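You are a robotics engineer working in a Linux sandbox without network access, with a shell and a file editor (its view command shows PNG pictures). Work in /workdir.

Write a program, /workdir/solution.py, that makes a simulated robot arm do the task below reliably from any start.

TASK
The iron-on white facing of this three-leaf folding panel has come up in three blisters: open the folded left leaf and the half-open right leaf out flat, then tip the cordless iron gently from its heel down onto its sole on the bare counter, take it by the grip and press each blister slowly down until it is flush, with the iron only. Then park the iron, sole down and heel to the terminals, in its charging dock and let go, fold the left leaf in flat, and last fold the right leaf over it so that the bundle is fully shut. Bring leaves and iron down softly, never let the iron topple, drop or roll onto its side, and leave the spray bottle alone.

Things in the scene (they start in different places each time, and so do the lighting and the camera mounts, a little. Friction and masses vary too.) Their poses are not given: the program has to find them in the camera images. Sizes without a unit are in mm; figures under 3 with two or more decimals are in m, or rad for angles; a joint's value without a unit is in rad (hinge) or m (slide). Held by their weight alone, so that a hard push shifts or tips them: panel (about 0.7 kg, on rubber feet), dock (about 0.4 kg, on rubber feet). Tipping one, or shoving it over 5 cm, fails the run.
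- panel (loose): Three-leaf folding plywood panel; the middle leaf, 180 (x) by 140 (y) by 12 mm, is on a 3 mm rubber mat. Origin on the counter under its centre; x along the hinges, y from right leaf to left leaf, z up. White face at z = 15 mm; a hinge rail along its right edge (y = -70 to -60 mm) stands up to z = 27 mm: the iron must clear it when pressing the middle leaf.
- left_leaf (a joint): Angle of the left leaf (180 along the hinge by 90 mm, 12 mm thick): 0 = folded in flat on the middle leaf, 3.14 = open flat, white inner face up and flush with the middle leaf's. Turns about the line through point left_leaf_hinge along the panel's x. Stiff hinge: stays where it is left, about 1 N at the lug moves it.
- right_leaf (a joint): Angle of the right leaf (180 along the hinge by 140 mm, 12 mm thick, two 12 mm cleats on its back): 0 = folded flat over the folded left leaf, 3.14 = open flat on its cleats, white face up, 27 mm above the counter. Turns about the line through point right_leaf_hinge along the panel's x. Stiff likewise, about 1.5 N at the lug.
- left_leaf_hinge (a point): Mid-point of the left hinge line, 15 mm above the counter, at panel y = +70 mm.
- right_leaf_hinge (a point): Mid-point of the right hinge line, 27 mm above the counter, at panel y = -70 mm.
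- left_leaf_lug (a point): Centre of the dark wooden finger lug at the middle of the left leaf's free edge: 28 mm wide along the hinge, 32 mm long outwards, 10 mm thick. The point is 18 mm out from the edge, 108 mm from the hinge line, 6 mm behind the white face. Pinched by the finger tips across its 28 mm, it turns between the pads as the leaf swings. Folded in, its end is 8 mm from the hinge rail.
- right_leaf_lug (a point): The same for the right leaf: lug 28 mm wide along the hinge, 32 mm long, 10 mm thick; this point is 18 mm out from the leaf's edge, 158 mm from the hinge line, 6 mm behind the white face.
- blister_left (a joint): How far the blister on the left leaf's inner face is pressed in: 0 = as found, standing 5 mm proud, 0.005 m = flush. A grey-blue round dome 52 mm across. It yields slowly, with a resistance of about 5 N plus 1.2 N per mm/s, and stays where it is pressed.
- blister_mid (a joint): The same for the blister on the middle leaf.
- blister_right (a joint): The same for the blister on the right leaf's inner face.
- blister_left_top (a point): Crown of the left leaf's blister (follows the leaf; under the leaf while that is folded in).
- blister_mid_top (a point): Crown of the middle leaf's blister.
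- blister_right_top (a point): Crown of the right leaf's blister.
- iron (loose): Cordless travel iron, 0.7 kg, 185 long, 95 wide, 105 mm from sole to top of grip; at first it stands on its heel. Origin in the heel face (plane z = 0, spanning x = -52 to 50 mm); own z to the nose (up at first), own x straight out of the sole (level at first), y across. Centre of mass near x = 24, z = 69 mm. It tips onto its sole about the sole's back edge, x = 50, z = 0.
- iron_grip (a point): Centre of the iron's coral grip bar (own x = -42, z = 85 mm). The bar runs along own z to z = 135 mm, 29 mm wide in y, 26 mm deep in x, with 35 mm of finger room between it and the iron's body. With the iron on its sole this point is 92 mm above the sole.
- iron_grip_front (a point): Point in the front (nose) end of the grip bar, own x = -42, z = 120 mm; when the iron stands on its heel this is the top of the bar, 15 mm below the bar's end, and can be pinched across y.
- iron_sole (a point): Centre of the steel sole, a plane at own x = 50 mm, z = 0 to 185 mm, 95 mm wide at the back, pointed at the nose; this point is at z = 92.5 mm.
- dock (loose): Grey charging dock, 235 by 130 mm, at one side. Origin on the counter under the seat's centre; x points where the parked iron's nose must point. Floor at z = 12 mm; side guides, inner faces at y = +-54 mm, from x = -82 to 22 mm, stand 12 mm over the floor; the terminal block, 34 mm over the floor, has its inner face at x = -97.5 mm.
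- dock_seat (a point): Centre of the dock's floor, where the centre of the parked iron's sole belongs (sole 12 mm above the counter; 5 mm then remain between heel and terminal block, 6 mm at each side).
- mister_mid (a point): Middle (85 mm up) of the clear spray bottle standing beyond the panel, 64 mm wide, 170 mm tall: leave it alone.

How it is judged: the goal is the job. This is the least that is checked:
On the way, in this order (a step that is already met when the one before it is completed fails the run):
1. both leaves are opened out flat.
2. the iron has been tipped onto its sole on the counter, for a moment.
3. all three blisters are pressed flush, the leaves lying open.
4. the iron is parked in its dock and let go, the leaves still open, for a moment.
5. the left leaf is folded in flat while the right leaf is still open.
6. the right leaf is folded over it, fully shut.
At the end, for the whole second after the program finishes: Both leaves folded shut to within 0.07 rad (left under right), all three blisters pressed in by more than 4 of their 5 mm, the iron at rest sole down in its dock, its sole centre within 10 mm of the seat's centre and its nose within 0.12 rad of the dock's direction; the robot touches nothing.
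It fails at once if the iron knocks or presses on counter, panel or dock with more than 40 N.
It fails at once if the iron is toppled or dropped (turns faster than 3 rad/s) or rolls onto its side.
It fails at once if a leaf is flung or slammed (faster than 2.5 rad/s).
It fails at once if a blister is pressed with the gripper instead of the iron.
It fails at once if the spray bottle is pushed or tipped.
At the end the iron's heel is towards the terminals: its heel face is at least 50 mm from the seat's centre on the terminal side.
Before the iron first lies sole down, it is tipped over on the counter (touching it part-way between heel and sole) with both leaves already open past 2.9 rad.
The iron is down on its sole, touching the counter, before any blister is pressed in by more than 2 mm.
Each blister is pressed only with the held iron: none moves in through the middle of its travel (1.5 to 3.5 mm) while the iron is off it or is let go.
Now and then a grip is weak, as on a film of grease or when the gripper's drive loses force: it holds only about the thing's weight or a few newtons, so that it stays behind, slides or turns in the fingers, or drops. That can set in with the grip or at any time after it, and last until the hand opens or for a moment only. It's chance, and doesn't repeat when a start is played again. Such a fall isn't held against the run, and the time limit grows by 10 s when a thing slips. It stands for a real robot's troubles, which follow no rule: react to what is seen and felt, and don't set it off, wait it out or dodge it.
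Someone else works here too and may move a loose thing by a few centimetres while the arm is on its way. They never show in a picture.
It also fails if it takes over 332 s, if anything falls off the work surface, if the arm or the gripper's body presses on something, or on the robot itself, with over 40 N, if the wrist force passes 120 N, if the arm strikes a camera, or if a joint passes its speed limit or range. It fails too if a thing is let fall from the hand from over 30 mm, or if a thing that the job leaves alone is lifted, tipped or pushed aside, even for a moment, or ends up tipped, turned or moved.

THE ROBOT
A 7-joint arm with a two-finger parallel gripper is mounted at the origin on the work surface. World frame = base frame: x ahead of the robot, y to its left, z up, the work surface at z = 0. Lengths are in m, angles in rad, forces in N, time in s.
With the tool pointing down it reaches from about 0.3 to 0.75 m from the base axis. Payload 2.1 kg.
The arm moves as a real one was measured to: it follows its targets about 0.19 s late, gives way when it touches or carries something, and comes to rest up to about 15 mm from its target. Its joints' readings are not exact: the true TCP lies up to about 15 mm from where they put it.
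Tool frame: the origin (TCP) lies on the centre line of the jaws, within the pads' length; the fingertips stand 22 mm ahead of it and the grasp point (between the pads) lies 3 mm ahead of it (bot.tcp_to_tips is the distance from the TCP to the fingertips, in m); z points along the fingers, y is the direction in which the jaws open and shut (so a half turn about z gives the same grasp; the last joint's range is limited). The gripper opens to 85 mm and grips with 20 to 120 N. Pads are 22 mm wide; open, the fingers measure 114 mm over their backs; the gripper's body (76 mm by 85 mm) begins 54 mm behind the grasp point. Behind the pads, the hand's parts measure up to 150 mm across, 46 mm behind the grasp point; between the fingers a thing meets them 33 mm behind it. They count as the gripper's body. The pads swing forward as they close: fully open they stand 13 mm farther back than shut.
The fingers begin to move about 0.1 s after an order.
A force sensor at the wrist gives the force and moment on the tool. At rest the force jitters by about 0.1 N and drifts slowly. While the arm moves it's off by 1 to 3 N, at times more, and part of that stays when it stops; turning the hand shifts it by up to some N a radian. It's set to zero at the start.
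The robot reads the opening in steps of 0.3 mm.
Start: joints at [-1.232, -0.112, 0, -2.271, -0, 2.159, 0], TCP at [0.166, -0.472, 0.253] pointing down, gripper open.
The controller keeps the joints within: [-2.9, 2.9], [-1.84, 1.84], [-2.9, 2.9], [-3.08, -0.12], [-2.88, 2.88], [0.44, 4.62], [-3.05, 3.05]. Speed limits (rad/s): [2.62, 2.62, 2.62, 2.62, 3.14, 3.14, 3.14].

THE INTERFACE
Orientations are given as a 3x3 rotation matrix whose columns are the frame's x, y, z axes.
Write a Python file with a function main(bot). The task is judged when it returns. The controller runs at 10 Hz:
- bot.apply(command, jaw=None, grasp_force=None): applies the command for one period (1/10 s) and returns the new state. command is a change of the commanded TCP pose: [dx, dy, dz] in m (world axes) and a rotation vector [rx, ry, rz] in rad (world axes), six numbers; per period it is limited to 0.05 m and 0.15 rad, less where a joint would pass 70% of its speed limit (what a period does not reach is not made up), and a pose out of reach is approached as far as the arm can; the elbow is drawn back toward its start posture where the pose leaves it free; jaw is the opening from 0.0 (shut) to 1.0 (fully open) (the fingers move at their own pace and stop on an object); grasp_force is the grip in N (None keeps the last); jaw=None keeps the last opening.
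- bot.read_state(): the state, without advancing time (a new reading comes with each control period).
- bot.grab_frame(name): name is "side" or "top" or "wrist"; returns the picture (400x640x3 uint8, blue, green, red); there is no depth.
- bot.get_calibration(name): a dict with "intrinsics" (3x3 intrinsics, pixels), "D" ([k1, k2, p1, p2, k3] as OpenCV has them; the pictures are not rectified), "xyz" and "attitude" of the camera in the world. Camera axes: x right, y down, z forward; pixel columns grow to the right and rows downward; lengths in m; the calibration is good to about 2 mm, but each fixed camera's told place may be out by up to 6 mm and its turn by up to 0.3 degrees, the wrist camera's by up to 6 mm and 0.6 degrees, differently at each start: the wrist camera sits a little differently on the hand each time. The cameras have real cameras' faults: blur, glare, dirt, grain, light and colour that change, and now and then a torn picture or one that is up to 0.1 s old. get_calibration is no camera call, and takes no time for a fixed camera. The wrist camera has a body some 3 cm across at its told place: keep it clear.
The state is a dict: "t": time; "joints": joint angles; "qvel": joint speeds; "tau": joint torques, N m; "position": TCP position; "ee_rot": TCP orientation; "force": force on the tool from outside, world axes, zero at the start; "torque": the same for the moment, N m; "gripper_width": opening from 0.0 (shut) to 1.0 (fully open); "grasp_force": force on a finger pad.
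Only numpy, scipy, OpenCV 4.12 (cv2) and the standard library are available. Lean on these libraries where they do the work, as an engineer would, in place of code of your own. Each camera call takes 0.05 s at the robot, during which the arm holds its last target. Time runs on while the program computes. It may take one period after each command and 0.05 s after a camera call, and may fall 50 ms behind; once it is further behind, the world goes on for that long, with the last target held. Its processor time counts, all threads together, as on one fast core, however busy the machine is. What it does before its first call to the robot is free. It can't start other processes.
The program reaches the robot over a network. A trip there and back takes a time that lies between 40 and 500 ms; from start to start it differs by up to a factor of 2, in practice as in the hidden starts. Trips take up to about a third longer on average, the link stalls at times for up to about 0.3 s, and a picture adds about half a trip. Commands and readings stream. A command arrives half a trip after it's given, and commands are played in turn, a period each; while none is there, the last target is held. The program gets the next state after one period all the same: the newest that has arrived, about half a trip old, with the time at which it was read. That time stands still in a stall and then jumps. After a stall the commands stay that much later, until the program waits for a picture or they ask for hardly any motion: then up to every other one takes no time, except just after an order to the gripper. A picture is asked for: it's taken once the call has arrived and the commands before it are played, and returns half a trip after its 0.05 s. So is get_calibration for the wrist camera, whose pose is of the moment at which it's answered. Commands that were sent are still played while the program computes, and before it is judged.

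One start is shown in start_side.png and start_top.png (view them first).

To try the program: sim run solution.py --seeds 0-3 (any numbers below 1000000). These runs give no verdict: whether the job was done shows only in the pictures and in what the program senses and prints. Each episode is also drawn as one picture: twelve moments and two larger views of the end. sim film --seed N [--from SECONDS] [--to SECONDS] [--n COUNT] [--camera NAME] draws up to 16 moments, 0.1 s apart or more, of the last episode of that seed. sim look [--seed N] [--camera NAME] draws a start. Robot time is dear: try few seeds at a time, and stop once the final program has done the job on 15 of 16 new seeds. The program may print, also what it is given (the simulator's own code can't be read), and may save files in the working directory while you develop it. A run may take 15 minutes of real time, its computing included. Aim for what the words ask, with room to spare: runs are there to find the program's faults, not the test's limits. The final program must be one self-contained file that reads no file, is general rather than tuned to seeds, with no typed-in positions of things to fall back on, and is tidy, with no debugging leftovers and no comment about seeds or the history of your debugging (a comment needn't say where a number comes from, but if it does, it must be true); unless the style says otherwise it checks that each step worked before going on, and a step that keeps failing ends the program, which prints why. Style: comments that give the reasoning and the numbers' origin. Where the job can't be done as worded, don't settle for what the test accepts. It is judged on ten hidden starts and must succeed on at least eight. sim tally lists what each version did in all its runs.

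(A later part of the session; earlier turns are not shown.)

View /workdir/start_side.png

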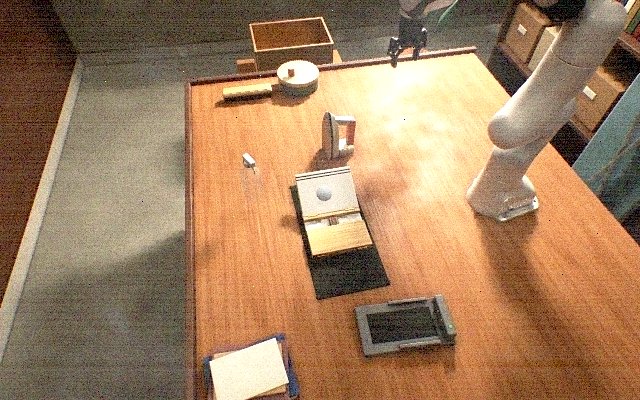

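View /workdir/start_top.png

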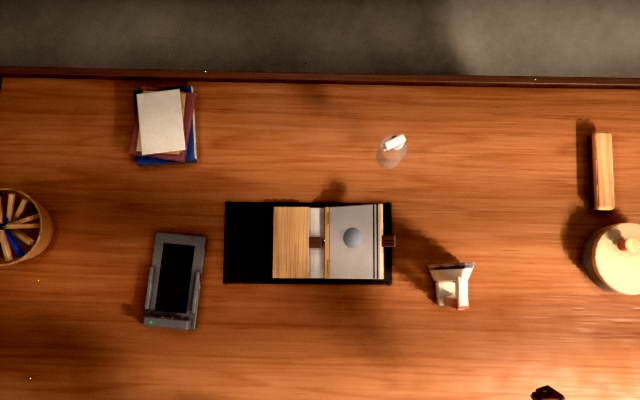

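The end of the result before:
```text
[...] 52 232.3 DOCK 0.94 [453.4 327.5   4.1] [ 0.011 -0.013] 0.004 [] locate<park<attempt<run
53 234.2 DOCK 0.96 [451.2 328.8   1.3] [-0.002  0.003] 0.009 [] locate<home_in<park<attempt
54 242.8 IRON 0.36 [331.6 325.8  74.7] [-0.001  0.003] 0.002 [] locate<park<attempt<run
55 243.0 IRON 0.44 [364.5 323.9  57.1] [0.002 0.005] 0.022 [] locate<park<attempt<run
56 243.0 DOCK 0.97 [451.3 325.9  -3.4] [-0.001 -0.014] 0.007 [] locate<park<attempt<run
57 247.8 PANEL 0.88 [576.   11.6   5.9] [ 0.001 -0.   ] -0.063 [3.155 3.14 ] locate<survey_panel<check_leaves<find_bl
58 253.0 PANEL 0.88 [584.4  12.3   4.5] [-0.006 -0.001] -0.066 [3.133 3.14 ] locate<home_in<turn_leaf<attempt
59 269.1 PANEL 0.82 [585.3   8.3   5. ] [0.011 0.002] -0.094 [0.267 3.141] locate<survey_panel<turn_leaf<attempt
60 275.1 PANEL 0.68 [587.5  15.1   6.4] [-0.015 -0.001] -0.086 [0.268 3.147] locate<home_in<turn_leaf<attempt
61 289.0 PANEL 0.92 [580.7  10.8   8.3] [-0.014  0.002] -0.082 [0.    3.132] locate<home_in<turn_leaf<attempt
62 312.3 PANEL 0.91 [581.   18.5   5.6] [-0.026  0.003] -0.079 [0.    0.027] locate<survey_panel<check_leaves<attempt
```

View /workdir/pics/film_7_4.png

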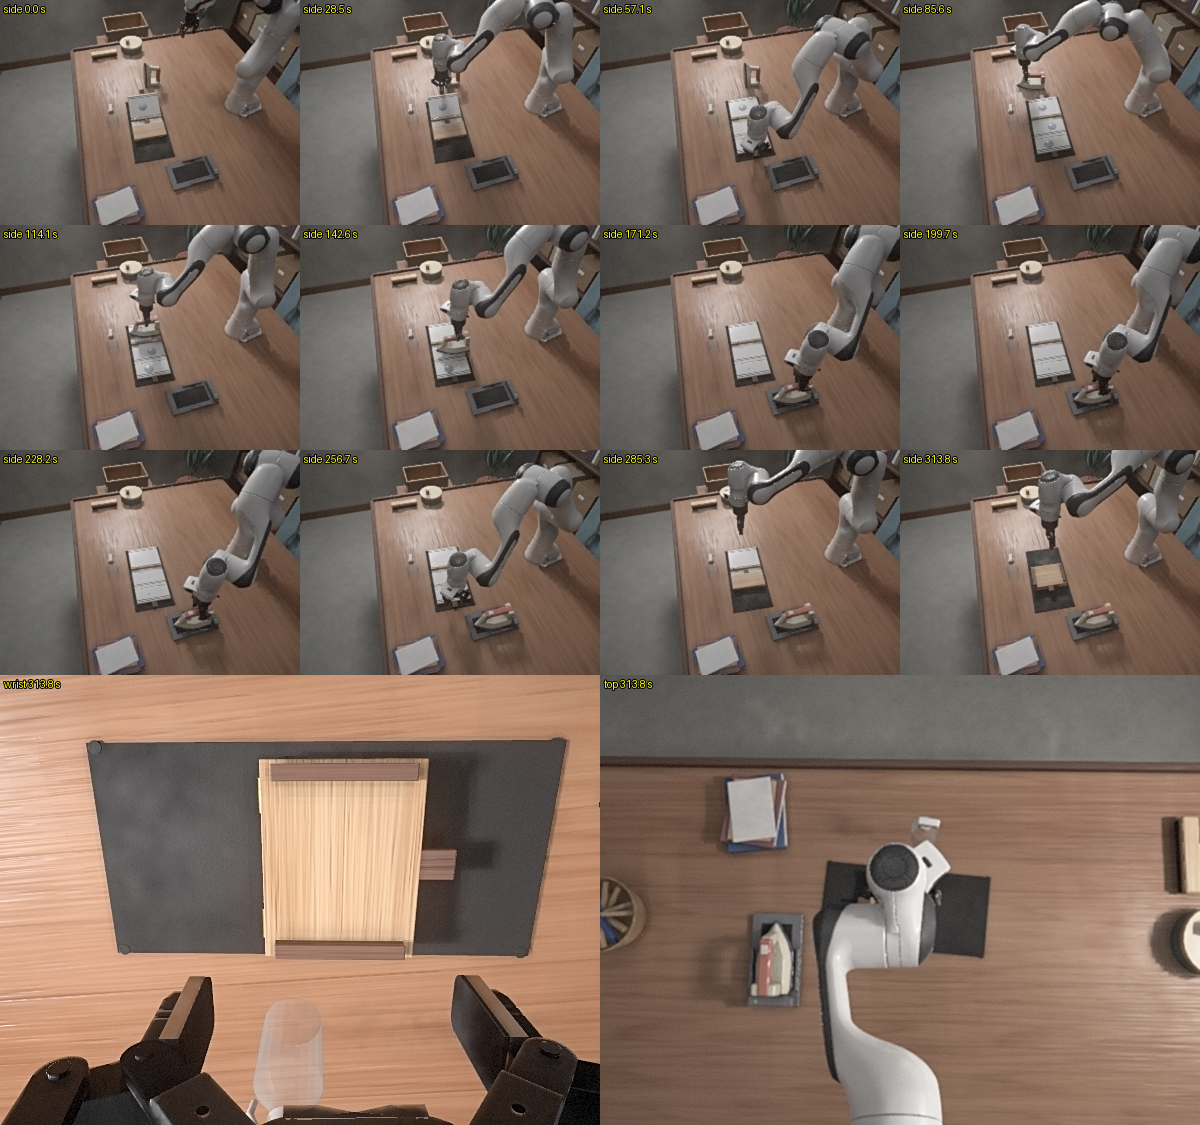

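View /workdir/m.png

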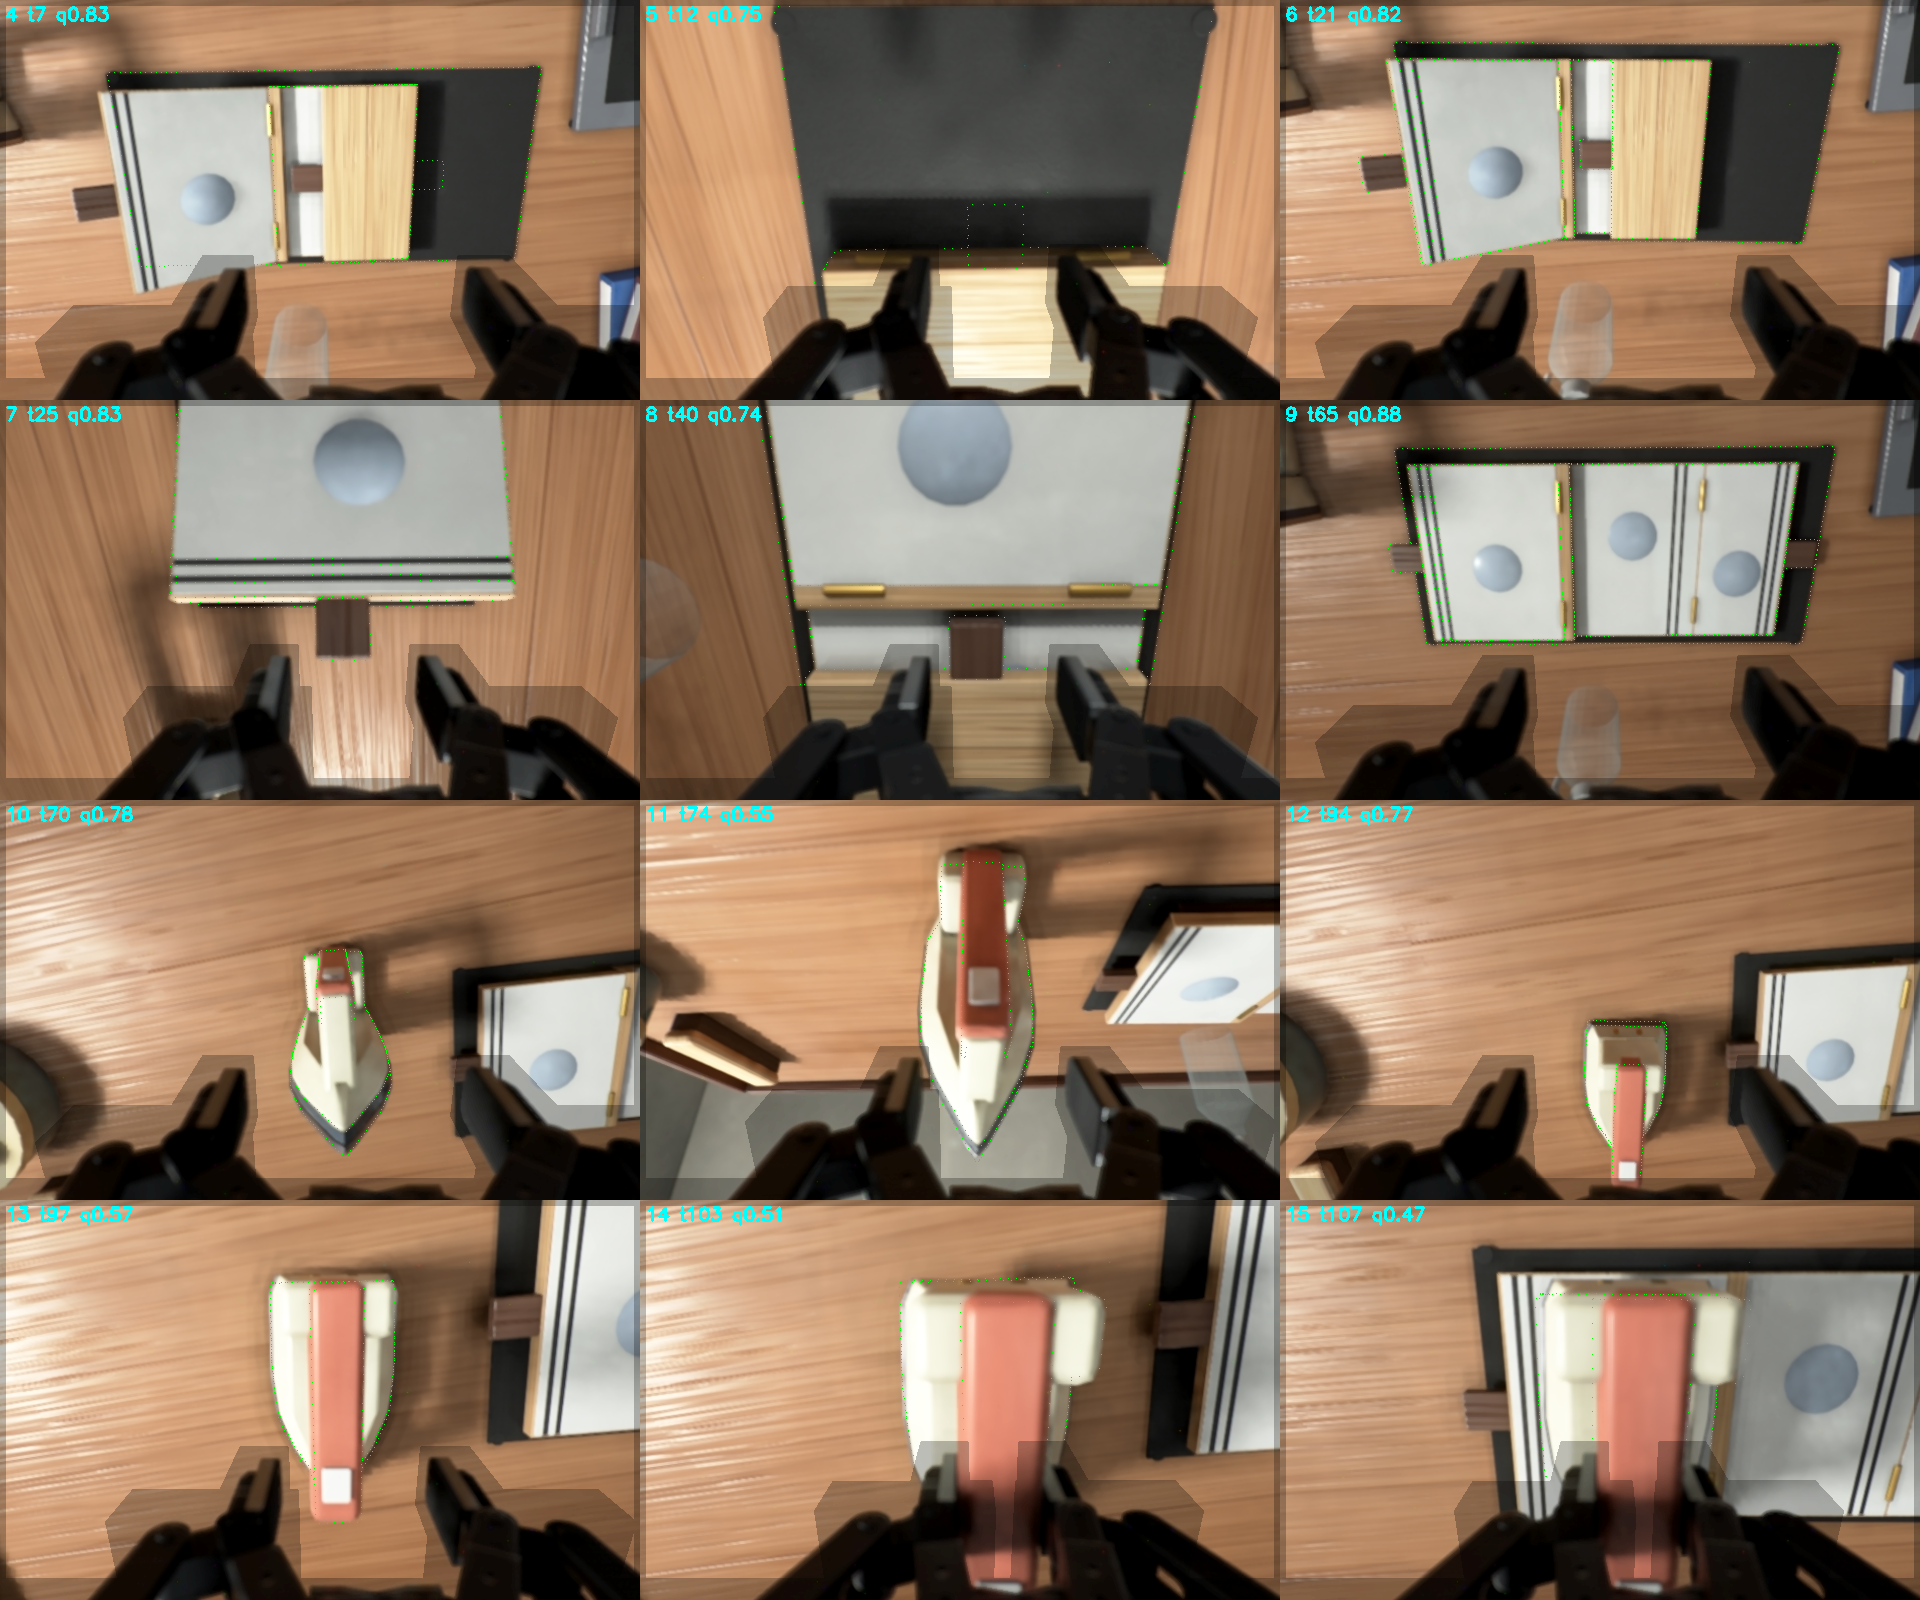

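```bash
cd /workdir; R=data/r_15010_743.pkl; python3 dev/show.py $R steps 39.8 59.5 3; echo; python3 dev/show.py $R steps 256 265.5 3; echo; python3 dev/show.py $R steps 293 304 4; echo;python3 dev/show.py $R steps 77 90 3
```

```text
40.0 [573.  -26.7  91.5] [-1.1 -0.3  1.2] [-3. -1. -0.] [0.7 0.4 0. ] [0.   0.07 0.01] 52.1 0 move<swing<turn_leaf<a
40.3 [575.5 -26.6  91.9] [-2.7 -2.1 16.1] [-4. -4. -1.] [ 0.7 -0.1  0.7] [-0.02  0.07  0.01] 52.1 0 move<swing<turn_leaf<a
40.6 [578.3 -25.2  79.3] [-1.  -1.2  7.4] [-4. -2.  2.] [1.1 0.9 0.1] [-0.    0.06  0.02] 52.1 0 settle<swing<turn_leaf
40.9 [578.1 -25.   72.7] [-1.3 -1.   0.8] [-4.  1.  2.] [ 0.7  0.2 -0.1] [-0.01  0.06  0.01] 52.1 0 settle<swing<turn_leaf
41.2 [580.7 -24.7  74.6] [ 1.4 -0.7  2.7] [-4. -4.  1.] [0.5 0.3 0. ] [-0.    0.07  0.01] 52.1 0 settle<swing<turn_leaf
41.5 [580.8 -23.5  73.9] [1.4 0.4 2. ] [  4.  -3. -10.] [ 1.   0.1 -0.4] [-0.01  0.07  0.  ] 52.1 0 settle<swing<turn_leaf
41.8 [578.9 -23.9  71.7] [-0.5  0.1 -0.2] [2. 2. 0.] [ 0.8  0.4 -0.3] [-0.02  0.06  0.01] 52.1 0 settle<swing<turn_leaf
42.1 [579.  -24.3  71.5] [-0.4 -0.3  0.5] [-2.  1.  5.] [0.7 0.1 0.1] [-0.01  0.07  0.01] 52.1 0 move<swing<turn_leaf<a
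42.4 [579.5 -23.7  71.5] [0.1 0.2 7.1] [ 1. -1. -0.] [0.4 0.5 0.2] [-0.01  0.07  0.  ] 52.1 0 move<swing<turn_leaf<a
42.7 [578.9 -23.9  65.3] [-0.4  0.1  8.4] [ 2.  1. -3.] [1.4 0.2 0.8] [-0.02  0.06  0.02] 52.1 0 move<swing<turn_leaf<a
43.0 [578.5 -24.   57.2] [-0.8 -0.   7.7] [-2.  1. -1.] [ 0.8  0.1 -0.4] [-0.    0.07  0.01] 52.1 0 move<swing<turn_leaf<a
43.3 [579.8 -23.7  51. ] [0.5 0.3 3.6] [-1. -1. -0.] [ 0.6  0.1 -0.4] [0.01 0.07 0.01] 52.1 0 settle<swing<turn_leaf
43.6 [579.7 -23.4  48.3] [0.3 0.6 0.9] [ 1.  1. -3.] [1.  0.3 0.3] [-0.01  0.06  0.01] 52.1 0 settle<swing<turn_leaf
43.9 [579.8 -23.8  48.3] [0.4 0.2 0.9] [ 1.  1. -4.] [ 1.   0.2 -0.2] [-0.    0.06  0.01] 52.1 0 settle<swing<turn_leaf
44.2 [580.2 -24.7  48.5] [ 0.8 -0.7  1.1] [ 0. -1. -1.] [0.9 0.5 0.3] [0.   0.07 0.01] 52.1 0 settle<swing<turn_leaf
44.5 [579.9 -24.7  47.9] [ 0.5 -0.7  0.5] [ 0. -0.  2.] [ 0.8  0.6 -0. ] [-0.    0.07  0.01] 52.1 0 settle<swing<turn_leaf
44.8 [578.9 -24.2  47.1] [-0.4 -0.2 -0.3] [-1.  2.  4.] [ 0.9  0.4 -0.3] [0.   0.06 0.01] 51.5 0 work_jaw<swing<turn_le
45.1 [579.1 -24.   46.9] [-0.2 -0.  -0.5] [-3. -0.  5.] [ 1.4  0.8 -0.3] [ 0.1   0.01 -0.09] 27.2 26 work_jaw<swing<turn_le
45.4 [579.1 -24.   46.9] [-0.2 -0.2 -2.2] [-3. -0.  5.] [ 1.3  0.6 -0.4] [ 0.1  0.  -0.1] 27.2 26 swing<turn_leaf<attemp
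45.7 [579.2 -24.   47. ] [-0.3 -0.8 -7.2] [-3. -0.  5.] [ 1.3  0.4 -1. ] [ 0.03  0.   -0.11] 27.2 26 swing<turn_leaf<attemp
46.0 [579.2 -23.8  49.1] [ -0.3  -2.2 -13.4] [-3.  0.  5.] [ 1.2  0.  -2.7] [-0.27 -0.03 -0.12] 27.2 25 swing<turn_leaf<attemp
46.3 [579.  -22.7  53.9] [ -0.8  -4.3 -19.7] [-4.  2.  6.] [ 1.  -0.4 -4.5] [-0.36 -0.05 -0.08] 27.2 25 swing<turn_leaf<attemp
46.6 [579.1 -19.5  64.9] [ -1.   -6.8 -22. ] [-4.  4.  6.] [ 1.  -0.4 -4.2] [-0.58 -0.01 -0.1 ] 27.2 25 swing<turn_leaf<attemp
46.9 [579.4 -14.   78.6] [ -1.3 -10.  -22.9] [-5.  4.  6.] [ 1.3  0.3 -3.8] [-0.52 -0.04 -0.1 ] 27.2 25 swing<turn_leaf<attemp
47.2 [579.6  -5.5  93.2] [ -2.  -14.1 -22.9] [-6.  2.  7.] [ 0.9 -0.9 -3.5] [-0.46 -0.09 -0.01] 27.2 24 swing<turn_leaf<attemp
47.5 [580.6   6.1 108.2] [ -2.2 -18.8 -21.1] [-8.  6.  7.] [-0.1 -1.3 -4.3] [-0.57  0.23 -0.07] 27.2 23 swing<turn_leaf<attemp
47.8 [581.9  21.4 122.5] [ -2.2 -23.4 -17.1] [-9.  7.  7.] [ 0.9 -1.6 -1.7] [-0.77  0.29 -0.03] 27.2 21 swing<turn_leaf<attemp
48.1 [583.4  40.6 135. ] [ -2.2 -26.6 -10.9] [-8.  5.  6.] [-0.4 -2.5 -0. ] [-0.98  0.35 -0.03] 27.2 20 swing<turn_leaf<attemp
48.4 [585.3  62.8 143.8] [ -1.8 -28.1  -3.6] [-7.  3.  6.] [-0.6 -3.2  1.8] [-1.08  0.5   0.01] 26.8 20 swing<turn_leaf<attemp
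48.7 [587.2  86.9 148.1] [ -1.5 -27.3   4.4] [-4. -3.  5.] [ 0.7 -2.3  0.9] [-0.92  0.13 -0.01] 26.8 20 swing<turn_leaf<attemp
49.0 [589.2 111.1 147.5] [ -1.  -24.6  12.1] [-2. -7.  5.] [ 1.3 -2.4  3.3] [-0.74  0.18  0.03] 26.8 20 swing<turn_leaf<attemp
49.3 [591.3 134.9 142.4] [ -0.2 -19.2  19. ] [ 0. -8.  5.] [ 0.9 -0.3  3.7] [-0.17  0.05  0.02] 25.9 19 swing<turn_leaf<attemp
49.6 [593.3 158.9 132. ] [  0.8 -10.3  22.6] [  5. -13.   7.] [1.8 2.2 3.8] [ 0.39 -0.01  0.02] 24.7 19 swing<turn_leaf<attemp
49.9 [594.9 177.5 119.1] [ 1.6 -3.4 24.4] [  9. -16.   8.] [0.7 4.6 5. ] [ 0.78 -0.04  0.03] 23.8 19 swing<turn_leaf<attemp
50.2 [596.2 192.2 104.6] [ 2.4  2.7 24. ] [ 13. -18.   9.] [1.2 4.1 4.5] [ 1.05 -0.13  0.03] 23.4 19 swing<turn_leaf<attemp
50.5 [597.2 203.2  89.7] [ 3.1  7.7 21.8] [ 16. -19.  10.] [2.3 5.2 3.9] [ 1.26 -0.24  0.03] 23.4 19 swing<turn_leaf<attemp
50.8 [597.1 209.6  75.3] [ 2.9 10.4 17.8] [ 18. -17.  10.] [1.9 4.6 2.5] [ 1.04 -0.24  0.03] 23.1 19 swing<turn_leaf<attemp
51.1 [596.1 211.3  62.3] [ 1.8  9.9 12.1] [ 16. -12.  10.] [1.8 4.2 1.7] [ 0.97 -0.16  0.04] 23.1 19 swing<turn_leaf<attemp
51.4 [595.9 212.7  54.4] [1.6 9.8 8.1] [ 14. -11.  11.] [1.7 4.8 2. ] [ 0.95 -0.13  0.02] 22.8 20 swing<turn_leaf<attemp
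51.7 [595.9 213.6  50.1] [1.6 9.7 4.6] [ 12. -11.  11.] [1.6 4.2 0.8] [ 0.91 -0.11  0.03] 22.8 20 swing<turn_leaf<attemp
52.0 [596.  213.9  49. ] [1.6 9.2 3.5] [ 10. -10.  12.] [1.4 3.8 1.2] [ 0.85 -0.08  0.02] 22.5 20 swing<turn_leaf<attemp
52.3 [596.4 211.4  48. ] [2.  6.7 2.5] [  7. -10.   9.] [ 0.7 -0.   0.7] [-0.03  0.11  0.01] 37.0 0 work_jaw<swing<turn_le
52.6 [596.9 206.   45.2] [ 2.5  1.4 -0.3] [ 1. -7.  3.] [ 0.8  0.2 -0.1] [-0.02  0.09  0.01] 52.1 0 work_jaw<swing<turn_le
52.9 [596.7 206.2  45.2] [  2.2   6.6 -15.4] [ 1. -7.  4.] [ 1.   0.3 -0.2] [-0.01  0.08  0.01] 52.1 0 move<swing<turn_leaf<a
53.2 [597.2 201.2  57.5] [  2.6   6.1 -16.6] [-0. -5.  7.] [ 0.8 -0.   0.7] [-0.02  0.07  0.01] 52.1 0 move<swing<turn_leaf<a
53.5 [597.3 196.3  74.1] [ 2.7  1.2 -0.1] [ 4. -5.  4.] [1.3 0.2 0.8] [-0.03  0.06  0.01] 37.6 0 work_jaw<pat<turn_leaf
53.8 [595.8 196.3  74.4] [1.2 1.2 0.2] [ 4. -2.  3.] [1.8 0.8 0.5] [ 0.15 -0.2  -0.  ] 24.7 20 work_jaw<pat<turn_leaf
54.1 [595.7 196.3  74.3] [ 1.1  1.2 10.3] [ 4. -2.  3.] [1.7 1.1 0.7] [ 0.2  -0.22 -0.  ] 24.7 20 move<pat<turn_leaf<att
54.4 [595.7 197.9  67.3] [1.  2.8 5.8] [ 4. -8.  5.] [2.6 2.2 1.3] [ 0.64 -0.36 -0.01] 24.7 21 settle<pat<turn_leaf<a
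54.7 [595.1 198.3  63.8] [0.5 3.2 2.3] [ 2. -7.  5.] [2.5 3.3 0.8] [ 0.75 -0.36 -0.  ] 24.7 21 settle<pat<turn_leaf<a
55.0 [595.1 198.3  63.8] [0.5 3.2 2.3] [ 2. -7.  5.] [2.  3.6 0.7] [ 0.86 -0.23  0.  ] 24.7 21 settle<pat<turn_leaf<a
55.3 [595.1 198.2  63.7] [0.5 3.1 2.1] [ 3. -7.  3.] [2.1 4.1 1.1] [ 0.96 -0.24  0.  ] 24.7 21 settle<pat<turn_leaf<a
55.6 [595.2 198.2  62.8] [0.6 3.1 1.3] [ 2. -5.  3.] [1.5 4.2 0.9] [ 0.99 -0.11  0.01] 24.7 22 settle<pat<turn_leaf<a
55.9 [595.2 197.7  62.4] [0.6 2.6 1.9] [ 2. -2.  1.] [0.9 4.1 1. ] [ 1.01 -0.05  0.02] 24.7 22 touch<pat<turn_leaf<at
56.2 [595.  197.2  61.4] [0.3 1.8 8.9] [ 2. -0. -1.] [2.  3.8 1.1] [ 0.96 -0.22  0.03] 24.7 23 touch<pat<turn_leaf<at
56.5 [594.7 197.1  54.1] [0.1 1.9 8.6] [ 2.  2. -1.] [1.7 4.2 0.6] [ 0.97 -0.15  0.03] 24.7 24 touch<pat<turn_leaf<at
56.8 [594.8 197.2  46.5] [0.1 2.  1.5] [ 2.  3. -1.] [1.4 3.8 1. ] [ 0.94 -0.11  0.04] 24.7 22 touch<pat<turn_leaf<at
57.1 [594.8 197.2  45.6] [0.2 2.  0.7] [ 2.  4. -1.] [1.1 4.  1. ] [ 0.93 -0.05  0.04] 24.7 21 touch<pat<turn_leaf<at
57.4 [594.8 197.2  45.6] [0.2 2.  1. ] [ 2.  4. -1.] [1.3 3.9 1.1] [ 0.93 -0.06  0.04] 24.7 21 touch<pat<turn_leaf<at
57.7 [594.8 197.2  45.5] [0.2 2.  3.6] [ 2.  4. -1.] [1.4 3.9 1.2] [ 0.94 -0.07  0.04] 24.7 21 touch<pat<turn_leaf<at
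58.0 [594.5 196.8  43.1] [-0.1  1.6  4.1] [ 1.  4. -1.] [0.7 0.6 0.5] [0.05 0.14 0.01] 18.8 0 touch<pat<turn_leaf<at
58.3 [595.1 194.5  42.6] [ 0.5 -0.7  6.7] [-1.  4. -4.] [-0.8  2.   4.4] [ 0.5   0.46 -0.  ] 0.0 2 touch<pat<turn_leaf<at
58.6 [595.1 194.5  42.6] [ 0.5 -0.7  9.6] [-1.  5. -4.] [-0.9  2.2  5.7] [0.52 0.49 0.  ] 0.0 3 touch<pat<turn_leaf<at
58.9 [595.  194.5  42.5] [ 0.4 -0.7 10.5] [-1.  5. -4.] [-0.8  2.1  7.1] [0.53 0.5  0.01] 0.0 3 wait<pat<turn_leaf<att
59.2 [595.  194.3  42.8] [-0.1 -0.2 -9.7] [ 0.  1. -1.] [0.5 1.6 0.7] [0.17 0.03 0.01] 0.0 0 move<pat<turn_leaf<att
59.5 [594.5 188.6  48.3] [ -0.5  -5.9 -24.2] [ -5.  11. -10.] [ 0.4  0.8 -0.3] [-0.02  0.06  0.02] 0.0 0 move<pat<turn_leaf<att

256.1 [594.6 192.4  56.2] [-1.7  0.6 -1.4] [-2.  2.  2.] [0.5 0.3 0.1] [-0.02  0.08  0.02] 52.1 0 settle<swing<turn_leaf
256.4 [597.5 192.9  58.5] [1.3 1.1 1.8] [ 1. -3.  0.] [ 0.5  0.5 -0.1] [0.   0.08 0.01] 52.1 0 move<swing<turn_leaf<a
256.7 [597.3 192.   57.9] [1.  0.2 7.8] [ 0. -2. -1.] [0.6 0.4 0.6] [-0.01  0.06  0.01] 52.1 0 move<swing<turn_leaf<a
257.0 [594.  191.1  50. ] [-2.3 -0.8  7.4] [-1.  4. -1.] [ 0.1  0.1 -0.1] [-0.02  0.07  0.01] 52.1 0 move<swing<turn_leaf<a
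257.3 [595.5 191.6  43.3] [-0.8 -0.2  8. ] [ 0.  1. -1.] [0.4 0.1 0.5] [-0.01  0.07  0.01] 52.1 0 move<swing<turn_leaf<a
257.6 [597.  190.5  36.3] [ 0.8 -1.3  3.2] [-0. -0. -3.] [ 0.3  0.7 -0.2] [-0.02  0.08  0.  ] 52.1 0 settle<swing<turn_leaf
257.9 [595.8 191.   33.3] [-0.4 -0.9  0.2] [-3.  2. -0.] [0.7 0.4 0.2] [-0.01  0.08  0.01] 52.1 0 settle<swing<turn_leaf
258.2 [596.  192.2  33.5] [-0.3  0.4  0.4] [-2. -1.  2.] [ 0.8  0.7 -0.4] [0.   0.08 0.01] 52.1 0 settle<swing<turn_leaf
258.5 [596.4 192.4  33.7] [0.1 0.5 0.6] [-1. -2.  2.] [ 1.   0.5 -0.1] [-0.01  0.08  0.01] 37.6 0 work_jaw<swing<turn_le
258.8 [596.4 192.4  33.7] [0.2 0.6 0.5] [-1. -2.  1.] [-2.7 -0.4  4.4] [-0.28  1.12 -0.06] 27.2 25 swing<turn_leaf<attemp
259.1 [596.4 192.4  33.8] [ 0.2  0.5 -2.4] [-1. -2.  1.] [-2.6 -0.3  3.6] [-0.27  1.09 -0.06] 27.2 25 swing<turn_leaf<attemp
259.4 [596.3 192.4  34. ] [-0.2  0.5 -8.5] [-1. -2.  1.] [ 0.5  0.6 -1.4] [ 0.02  0.19 -0.02] 27.2 24 swing<turn_leaf<attemp
259.7 [596.4 192.4  36.5] [ -0.9   1.3 -15.6] [ 0. -0.  1.] [ 1.1  0.6 -4. ] [ 0.22  0.07 -0.02] 27.2 24 swing<turn_leaf<attemp
260.0 [596.5 191.8  42.9] [ -1.5   3.  -21.7] [ 4.  3. -1.] [ 0.7  0.5 -4.7] [0.32 0.11 0.02] 27.2 24 swing<turn_leaf<attemp
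260.3 [597.5 189.6  55.6] [ -0.8   5.8 -23.7] [ 4.  5. -2.] [ 0.3  1.3 -4. ] [ 0.26  0.16 -0.01] 27.2 24 swing<turn_leaf<attemp
260.6 [598.9 184.8  70.7] [  0.6   9.4 -24.6] [ 4.  6. -4.] [ 1.1  0.5 -4.1] [ 0.22  0.19 -0.07] 27.2 23 swing<turn_leaf<attemp
260.9 [599.3 176.8  87. ] [  1.1  14.1 -24.1] [ 4.  6. -4.] [ 0.3  0.8 -3.6] [ 0.33  0.28 -0.09] 27.2 22 swing<turn_leaf<attemp
261.2 [599.5 164.4 103.6] [  1.9  18.6 -21.2] [ 4.  6. -3.] [ 0.2  1.1 -4.4] [ 0.41  0.27 -0.05] 27.2 21 swing<turn_leaf<attemp
261.5 [599.2 148.6 118.5] [  2.6  23.1 -16.6] [ 5.  5. -2.] [-0.   2.1 -2.6] [ 0.69  0.31 -0.01] 27.2 20 swing<turn_leaf<attemp
261.8 [598.7 129.6 130.7] [  3.1  26.6 -10.5] [ 7.  3. -2.] [ 0.6  2.9 -0.8] [ 0.87  0.3  -0.02] 27.2 20 swing<turn_leaf<attemp
262.1 [598.1 109.  139.5] [ 3.5 29.8 -3. ] [10. -1. -1.] [-0.1  3.3  0.5] [ 0.99  0.45 -0.01] 27.2 20 swing<turn_leaf<attemp
262.4 [596.2  88.  145.3] [ 3.  32.4  6. ] [15. -4.  1.] [-2.1  4.   4.5] [1.28 0.79 0.02] 26.8 20 swing<turn_leaf<attemp
262.7 [593.6  63.3 147.4] [ 1.9 29.5 15.3] [14. -3.  2.] [-2.3  3.6  8.2] [1.09 0.94 0.05] 26.8 19 swing<turn_leaf<attemp
263.0 [591.2  37.  144.4] [ 0.7 22.  23.1] [11.  2.  1.] [-4.5  0.  11.2] [0.14 1.39 0.11] 25.9 19 swing<turn_leaf<attemp
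263.3 [588.5  10.4 135.8] [-1.  11.3 26.6] [ 9. -1. -2.] [-3.6 -2.5 10.4] [-0.64  1.1   0.08] 24.4 19 swing<turn_leaf<attemp
263.6 [586.3 -11.  123.1] [-2.4  2.6 27. ] [ 6. -0. -5.] [-3.5 -5.6  9.1] [-1.27  1.14  0.07] 23.8 19 swing<turn_leaf<attemp
263.9 [584.7 -27.8 108.2] [-3.5 -4.4 24.7] [ 4.  1. -7.] [-2.5 -5.4  6.7] [-1.38  0.91  0.05] 23.4 19 swing<turn_leaf<attemp
264.2 [585.8 -35.8  91. ] [-2.1 -6.1 18.9] [ 1. -2. -7.] [-1.3 -4.1  4.5] [-1.25  0.41  0.01] 23.1 19 swing<turn_leaf<attemp
264.5 [585.8 -41.1  76.6] [-2.2 -7.7 13.7] [-0. -3. -8.] [-0.5 -4.2  2.9] [-1.15  0.26  0.  ] 22.8 19 swing<turn_leaf<attemp
264.8 [585.5 -44.7  66.7] [-3.  -9.1  9.9] [-1. -3. -8.] [ 0.6 -3.8  1.7] [-1.1   0.16  0.  ] 22.8 19 swing<turn_leaf<attemp
265.1 [589.6 -45.3  61. ] [ 1.9  0.3 -1.7] [ 0. -1.  1.] [ 1.6 -3.2  1.6] [-1.05 -0.   -0.01] 0.3 2 halt<recover<attempt<r
265.4 [590.1 -46.6  61. ] [  2.4  -0.9 -17.7] [ 3. -1. -3.] [ 0.5  0.6 -0.1] [-0.    0.09  0.02] 0.0 0 move<recover<attempt<r

293.0 [ 562.  -217.9   55. ] [ 0.1  0.9 11.2] [-0.  3.  2.] [-0.   0.6  0.3] [ 0.05 -0.02  0.  ] 52.1 0 move<swing<turn_leaf<a
293.4 [ 562.9 -217.9   45.7] [1.  0.8 2.1] [-0.  1. -2.] [ 0.1  0.5 -0.5] [ 0.06 -0.03 -0.01] 52.1 0 settle<swing<turn_leaf
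293.8 [ 562.2 -219.1   43.6] [ 0.4 -0.4  0.1] [ 4. -1. -6.] [0.1 0.6 0.4] [ 0.05 -0.02  0.  ] 52.1 0 settle<swing<turn_leaf
294.2 [ 562.3 -219.3   43.6] [ 0.5 -0.5  0.1] [ 5. -2. -5.] [0.2 0.4 0.2] [ 0.05 -0.02 -0.01] 52.1 0 work_jaw<swing<turn_le
294.6 [ 562.8 -219.4   43.9] [ 0.9 -0.6  0.1] [ 5. -4. -5.] [-1.2  0.9  2.4] [ 0.19  0.35 -0.04] 27.2 26 swing<turn_leaf<attemp
295.0 [ 562.8 -219.4   43.9] [ 0.9 -0.6 -6.6] [ 5. -4. -5.] [-1.1  0.8  2.3] [ 0.18  0.34 -0.04] 27.2 26 swing<turn_leaf<attemp
295.4 [ 562.8 -219.4   44.2] [  0.9  -1.6 -21.8] [ 4. -4. -5.] [ 0.6 -0.1 -2.1] [-0.01 -0.13 -0.05] 27.2 25 swing<turn_leaf<attemp
295.8 [ 562.8 -219.2   52.7] [  0.1  -5.8 -36.4] [ 3. -1. -1.] [ 0.1  0.3 -3.5] [-0.22 -0.09 -0.12] 27.2 25 swing<turn_leaf<attemp
296.2 [ 563.3 -216.3   74. ] [ -0.3 -13.6 -44. ] [ 1.  4. -1.] [-0.1 -0.2 -4.6] [-0.27  0.06 -0.13] 27.2 25 swing<turn_leaf<attemp
296.6 [ 564.5 -207.7  102. ] [ -0.8 -25.3 -47. ] [ 1.  6. -1.] [-1.3 -0.8 -4.4] [-0.24  0.03 -0.1 ] 27.2 24 swing<turn_leaf<attemp
297.0 [ 566.5 -190.6  133.6] [ -1.3 -38.7 -43.3] [-0.  6.  0.] [-0.9  0.  -3.8] [-0.42  0.05 -0.07] 27.2 23 swing<turn_leaf<attemp
297.4 [ 569.4 -163.1  164.2] [ -1.6 -51.  -32.3] [-2.  5.  2.] [-0.3 -2.1 -3.6] [-0.7   0.07 -0.05] 27.2 22 swing<turn_leaf<attemp
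297.8 [ 572.8 -125.1  187.1] [ -2.  -58.1 -16.7] [-3.  4.  4.] [ 0.4 -1.4 -1.3] [-0.73  0.01 -0.03] 27.2 21 swing<turn_leaf<attemp
298.2 [576.4 -82.1 199.8] [ -2.3 -60.8   1.5] [-7.  2.  4.] [-0.5 -3.   1.1] [-1.05  0.36  0.  ] 27.2 20 swing<turn_leaf<attemp
298.6 [580.8 -38.4 206.4] [ -1.4 -58.1  24.2] [-13.  -9.   4.] [ 0.8 -2.   5.9] [-0.99  0.04 -0.04] 27.2 19 swing<turn_leaf<attemp
299.0 [585.8   8.4 201.5] [  0.3 -43.9  43.3] [-10. -19.   4.] [0.4 0.  8. ] [-0.16 -0.07  0.  ] 26.5 19 swing<turn_leaf<attemp
299.4 [590.7  53.9 184. ] [  3.  -22.9  51.8] [  1. -31.   6.] [ 0.3  3.9 10.2] [ 1.05 -0.29  0.05] 25.6 19 swing<turn_leaf<attemp
299.8 [594.3  88.9 158.7] [ 4.5 -5.3 50.6] [ 13. -41.   8.] [ 3.8  8.4 10.1] [ 1.89 -0.84  0.12] 25.0 19 swing<turn_leaf<attemp
300.2 [591.5 104.9 123.7] [-0.5  0.2 35.5] [ 14. -23.   8.] [1.5 5.5 3.8] [ 1.16 -0.47  0.1 ] 24.7 20 swing<turn_leaf<attemp
300.6 [592.1 115.1  98.4] [-0.3  5.8 23.2] [13. -7.  8.] [0.  4.8 2.6] [ 1.1  -0.02  0.06] 24.4 20 swing<turn_leaf<attemp
301.0 [592.8 121.2  82.3] [ 0.3  9.4 11.4] [11. -5.  9.] [0.  5.2 1.6] [ 1.2  -0.    0.06] 24.4 20 swing<turn_leaf<attemp
301.4 [593.2 121.5  74.8] [0.6 8.2 3.9] [ 7. -4.  8.] [0.  5.  1.5] [1.02 0.02 0.03] 24.1 20 swing<turn_leaf<attemp
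301.8 [593.1 121.7  74.1] [0.6 8.4 3.3] [ 3. -4. 10.] [-0.4  4.   1.6] [0.9  0.05 0.02] 24.1 20 work_jaw<swing<turn_le
302.2 [593.6 112.3  70.9] [ 1.  -0.9  0. ] [-4. -1. -2.] [ 0.3  0.5 -0.1] [ 0.05 -0.01 -0.01] 52.1 0 work_jaw<swing<turn_le
302.6 [593.4 113.   70.9] [  4.    9.5 -21.7] [-7. -1.  0.] [ 0.2  0.3 -0.1] [ 0.06 -0.02 -0.01] 52.1 0 move<swing<turn_leaf<a
303.0 [593.5 107.2  81.9] [  5.6   8.8 -22.2] [-3. -1.  3.] [ 1.   0.7 -0.5] [ 0.06 -0.01 -0.01] 52.1 0 work_jaw<pat<turn_leaf
303.4 [590.6  98.5 104.5] [2.8 0.1 0.4] [-2. -4.  2.] [ 0.6  0.4 -0. ] [ 0.04 -0.01 -0.  ] 38.9 0 work_jaw<pat<turn_leaf
303.8 [588.1  98.2 103.3] [ 0.3 -0.2 -0.8] [-2.  1.  3.] [0.1 0.2 0.6] [ 0.05  0.   -0.01] 0.0 0 work_jaw<pat<turn_leaf

77.1 [ 414.5 -329.7  127.8] [-6.4  1.3  5.7] [ 1.  2. -0.] [ 0.1  0.4 -0.2] [ 0.19  0.96 -0.  ] 59.9 0 move<pinch_grip<tip_ir
77.4 [ 419.8 -331.4  122.3] [-1.1 -0.5  0.3] [-0.  3. -0.] [ 0.6  0.1 -0.1] [ 0.19  0.95 -0.  ] 59.9 0 settle<pinch_grip<tip_
77.7 [ 420.7 -331.6  122.1] [-0.3 -0.7  0.1] [-1.  1. -0.] [0.3 0.2 0. ] [0.19 0.96 0.  ] 59.9 0 work_jaw<pinch_grip<ti
78.0 [ 420.5 -331.9  122.1] [-0.4 -0.9  0.1] [-1.  1. -1.] [-0.4 -0.3  0.7] [ 0.05  0.94 -0.16] 30.5 0 work_jaw<pinch_grip<ti
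78.3 [ 420.5 -332.2  122.1] [-0.6 -1.2  0.1] [-0. -1. -2.] [-0.7  0.3  1. ] [0.34 1.06 0.09] 29.0 20 tip_iron<attempt<run<m
78.6 [ 420.4 -332.1  122.1] [-2.  -1.  -1.1] [ -2. -12.  -2.] [-0.5  0.   1.5] [0.26 0.93 0.04] 29.0 20 tip_iron<attempt<run<m
78.9 [ 421.  -332.3  122.6] [-4.5 -0.7 -2.9] [ -3. -24.  -3.] [ 1.5 -1.2 -2.8] [-0.    1.07 -0.21] 29.0 20 tip_iron<attempt<run<m
79.2 [ 423.9 -333.1  125. ] [-6.3 -0.9 -4. ] [ -4. -37.  -1.] [ 1.2 -0.4 -1.7] [-0.    1.01 -0.14] 29.0 20 tip_iron<attempt<run<m
79.5 [ 428.5 -334.6  128.3] [-8.2 -1.6 -4.9] [ -4. -50.   2.] [ 1.1 -0.5 -1.7] [ 0.02  0.85 -0.04] 29.0 20 tip_iron<attempt<run<m
79.8 [ 435.6 -336.3  132.8] [-9.3 -2.1 -5.2] [ -6. -59.   4.] [ 1.5 -1.2 -1.1] [-0.1   0.72 -0.09] 29.0 20 tip_iron<attempt<run<m
80.1 [ 444.7 -337.9  137.8] [-10.2  -2.3  -5.1] [ -7. -66.   5.] [ 1.4 -0.3 -1.9] [-0.09  0.59 -0.09] 29.0 20 tip_iron<attempt<run<m
80.4 [ 455.3 -339.1  142.7] [-11.2  -2.   -4.9] [-11. -73.   2.] [ 1.7  0.6 -1.6] [0.3  0.45 0.07] 29.0 20 tip_iron<attempt<run<m
80.7 [ 467.5 -339.   147. ] [-12.1  -0.1  -4.5] [-15. -88.  -2.] [ 0.9 -1.2 -2.4] [-0.02  0.62 -0.14] 29.0 21 tip_iron<attempt<run<m
81.0 [ 478.9 -339.9  149.9] [-14.9   1.   -4.6] [ -8. -96.  -1.] [ 0.4  0.1 -2. ] [-0.03  0.54 -0.09] 29.0 21 tip_iron<attempt<run<m
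81.3 [ 491.5 -340.   151.6] [-17.5   2.9  -4.5] [ -5. -99.  -3.] [ 1.1 -0.9 -2.9] [-0.03  0.42 -0.06] 29.0 20 tip_iron<attempt<run<m
81.6 [ 504.8 -341.   151.9] [-19.8   4.   -4.3] [  -4. -100.   -5.] [ 1.2 -0.2 -3.4] [-0.01  0.26 -0.02] 29.0 20 tip_iron<attempt<run<m
81.9 [ 518.9 -343.3  150.6] [-20.7   3.8  -3.9] [  6. -27.  -8.] [ 0.3  0.  -4.6] [0.25 0.27 0.01] 29.0 20 tip_iron<attempt<run<m
82.2 [ 535.2 -345.3  148.6] [-18.9   3.7  -2.9] [ 11.  -4. -13.] [-0.7 -0.  -2.7] [-0.07  0.68  0.  ] 28.7 20 tip_iron<attempt<run<m
82.5 [ 550.6 -345.6  147.1] [-17.1   5.3  -0.1] [ 13.  -6. -15.] [ 0.3  0.1 -2.3] [-0.09  0.64 -0.  ] 28.7 20 tip_iron<attempt<run<m
82.8 [ 564.2 -347.6  143.2] [-16.    4.9   1.3] [ 13.  -7. -16.] [-0.1 -0.4 -2.6] [-0.13  0.61  0.  ] 28.7 20 tip_iron<attempt<run<m
83.1 [ 576.9 -349.6  138.1] [-14.4   4.5   2.1] [ 13.  -8. -16.] [-0.4  0.7 -1.8] [-0.12  0.57 -0.  ] 28.7 20 tip_iron<attempt<run<m
83.4 [ 588.2 -351.4  132.2] [-12.7   4.    2.6] [ 12.  -8. -16.] [ 0.2  0.  -1.8] [-0.13  0.56  0.01] 28.7 20 tip_iron<attempt<run<m
83.7 [ 598.1 -352.9  126.1] [-11.    3.6   2.5] [ 12.  -8. -16.] [-0.  -0.8 -1.9] [-0.15  0.53  0.01] 28.7 20 tip_iron<attempt<run<m
84.0 [ 606.3 -354.2  120.1] [-9.2  3.2  2.1] [ 11.  -9. -15.] [-0.3  0.  -1.9] [-0.13  0.52 -0.  ] 28.7 20 tip_iron<attempt<run<m
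84.3 [ 612.9 -355.2  114.5] [-7.5  2.8  1.3] [ 11.  -9. -15.] [ 0.2 -0.6 -1.7] [-0.13  0.51  0.01] 28.7 20 tip_iron<attempt<run<m
84.6 [ 617.9 -356.   109.8] [-5.9  2.5  0.2] [ 11.  -9. -15.] [ 0.2 -0.1 -1.7] [-0.13  0.49  0.01] 28.7 21 tip_iron<attempt<run<m
84.9 [ 621.5 -356.6  106.3] [-4.3  2.2 -1.2] [ 11.  -8. -15.] [ 0.4  0.4 -1.5] [-0.12  0.48  0.01] 28.7 21 tip_iron<attempt<run<m
85.2 [ 623.6 -356.9  104. ] [-2.9  1.9 -2.7] [ 11.  -8. -16.] [ 0.1  0.2 -2.2] [-0.1   0.47  0.02] 28.7 21 tip_iron<attempt<run<m
85.5 [ 624.4 -357.1  103.1] [-2.4  1.8 -2. ] [ 11.  -8. -16.] [-0.1 -0.1 -1.7] [-0.09  0.48  0.01] 28.7 21 touch<tip_iron<attempt
85.8 [ 625.  -357.1  102.4] [-2.3  1.8 -0.3] [ 11.  -8. -16.] [ 0.5 -0.  -1.3] [-0.13  0.35  0.01] 28.7 21 touch<tip_iron<attempt
86.1 [ 626.  -357.2  101.3] [-1.8  1.8  0.9] [ 11.  -8. -16.] [ 1.1  0.1 -1.4] [-0.13  0.27  0.  ] 28.7 21 touch<tip_iron<attempt
86.4 [ 627.3 -357.4   99.7] [-0.9  1.7  1.7] [ 10. -10. -15.] [ 1.6 -0.2 -0.7] [-0.16  0.18  0.02] 28.7 21 touch<tip_iron<attempt
86.7 [ 628.6 -357.5   98.1] [-0.1  1.6  2.4] [ 10. -12. -15.] [ 2.1 -0.2 -0.7] [-0.12  0.1   0.02] 28.7 21 touch<tip_iron<attempt
87.0 [ 629.9 -357.6   96.4] [0.7 1.6 3.1] [  9. -14. -15.] [ 2.  -0.1 -0.5] [-0.15  0.04  0.05] 28.7 21 touch<tip_iron<attempt
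87.3 [ 630.7 -357.6   94.3] [1.1 1.6 3.3] [  9. -15. -15.] [ 2.1 -0.1  0.2] [-0.15  0.04  0.03] 28.7 21 touch<tip_iron<attempt
87.6 [ 631.1 -357.5   91.7] [1.  1.8 3.1] [  9. -15. -15.] [ 2.2 -0.5 -0.6] [-0.15  0.01  0.04] 28.7 21 touch<tip_iron<attempt
87.9 [ 631.5 -357.6   89.9] [1.  1.8 3.7] [  9. -15. -15.] [0.9 0.6 2.2] [0.08 0.39 0.02] 28.7 21 touch<tip_iron<attempt
88.2 [ 631.5 -357.6   89.9] [0.5 1.9 6. ] [  9. -15. -15.] [0.8 0.5 2.3] [0.05 0.4  0.03] 28.7 21 touch<tip_iron<attempt
88.5 [ 631.5 -357.5   89.9] [0.3 1.9 6.8] [  9. -14. -15.] [0.4 0.7 3.3] [0.09 0.48 0.03] 28.7 21 touch<tip_iron<attempt
88.8 [ 631.5 -357.5   89.9] [0.3 1.9 6.8] [  9. -14. -15.] [0.5 0.7 3.5] [0.09 0.49 0.03] 28.7 21 touch<tip_iron<attempt
89.1 [ 631.5 -357.5   89.9] [0.3 1.9 6.8] [  9. -14. -15.] [0.6 0.5 3.3] [0.11 0.5  0.03] 28.7 21 touch<tip_iron<attempt
89.4 [ 631.5 -357.5   89.9] [0.3 1.9 6.8] [  9. -14. -15.] [0.4 0.7 3.4] [0.11 0.51 0.03] 28.7 21 wait<tip_iron<attempt<
89.7 [ 631.5 -357.6   89.9] [-0. -0. -0.] [ 0. -0. -0.] [0.3 0.7 3.5] [0.08 0.53 0.05] 28.7 21 work_jaw<recover<attem
90.0 [ 630.7 -360.4   89. ] [-0.8 -2.9 -0.9] [  4.  -9. -12.] [0.4 0.  0.3] [0.04 0.08 0.  ] 51.8 0 work_jaw<recover<attem
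```

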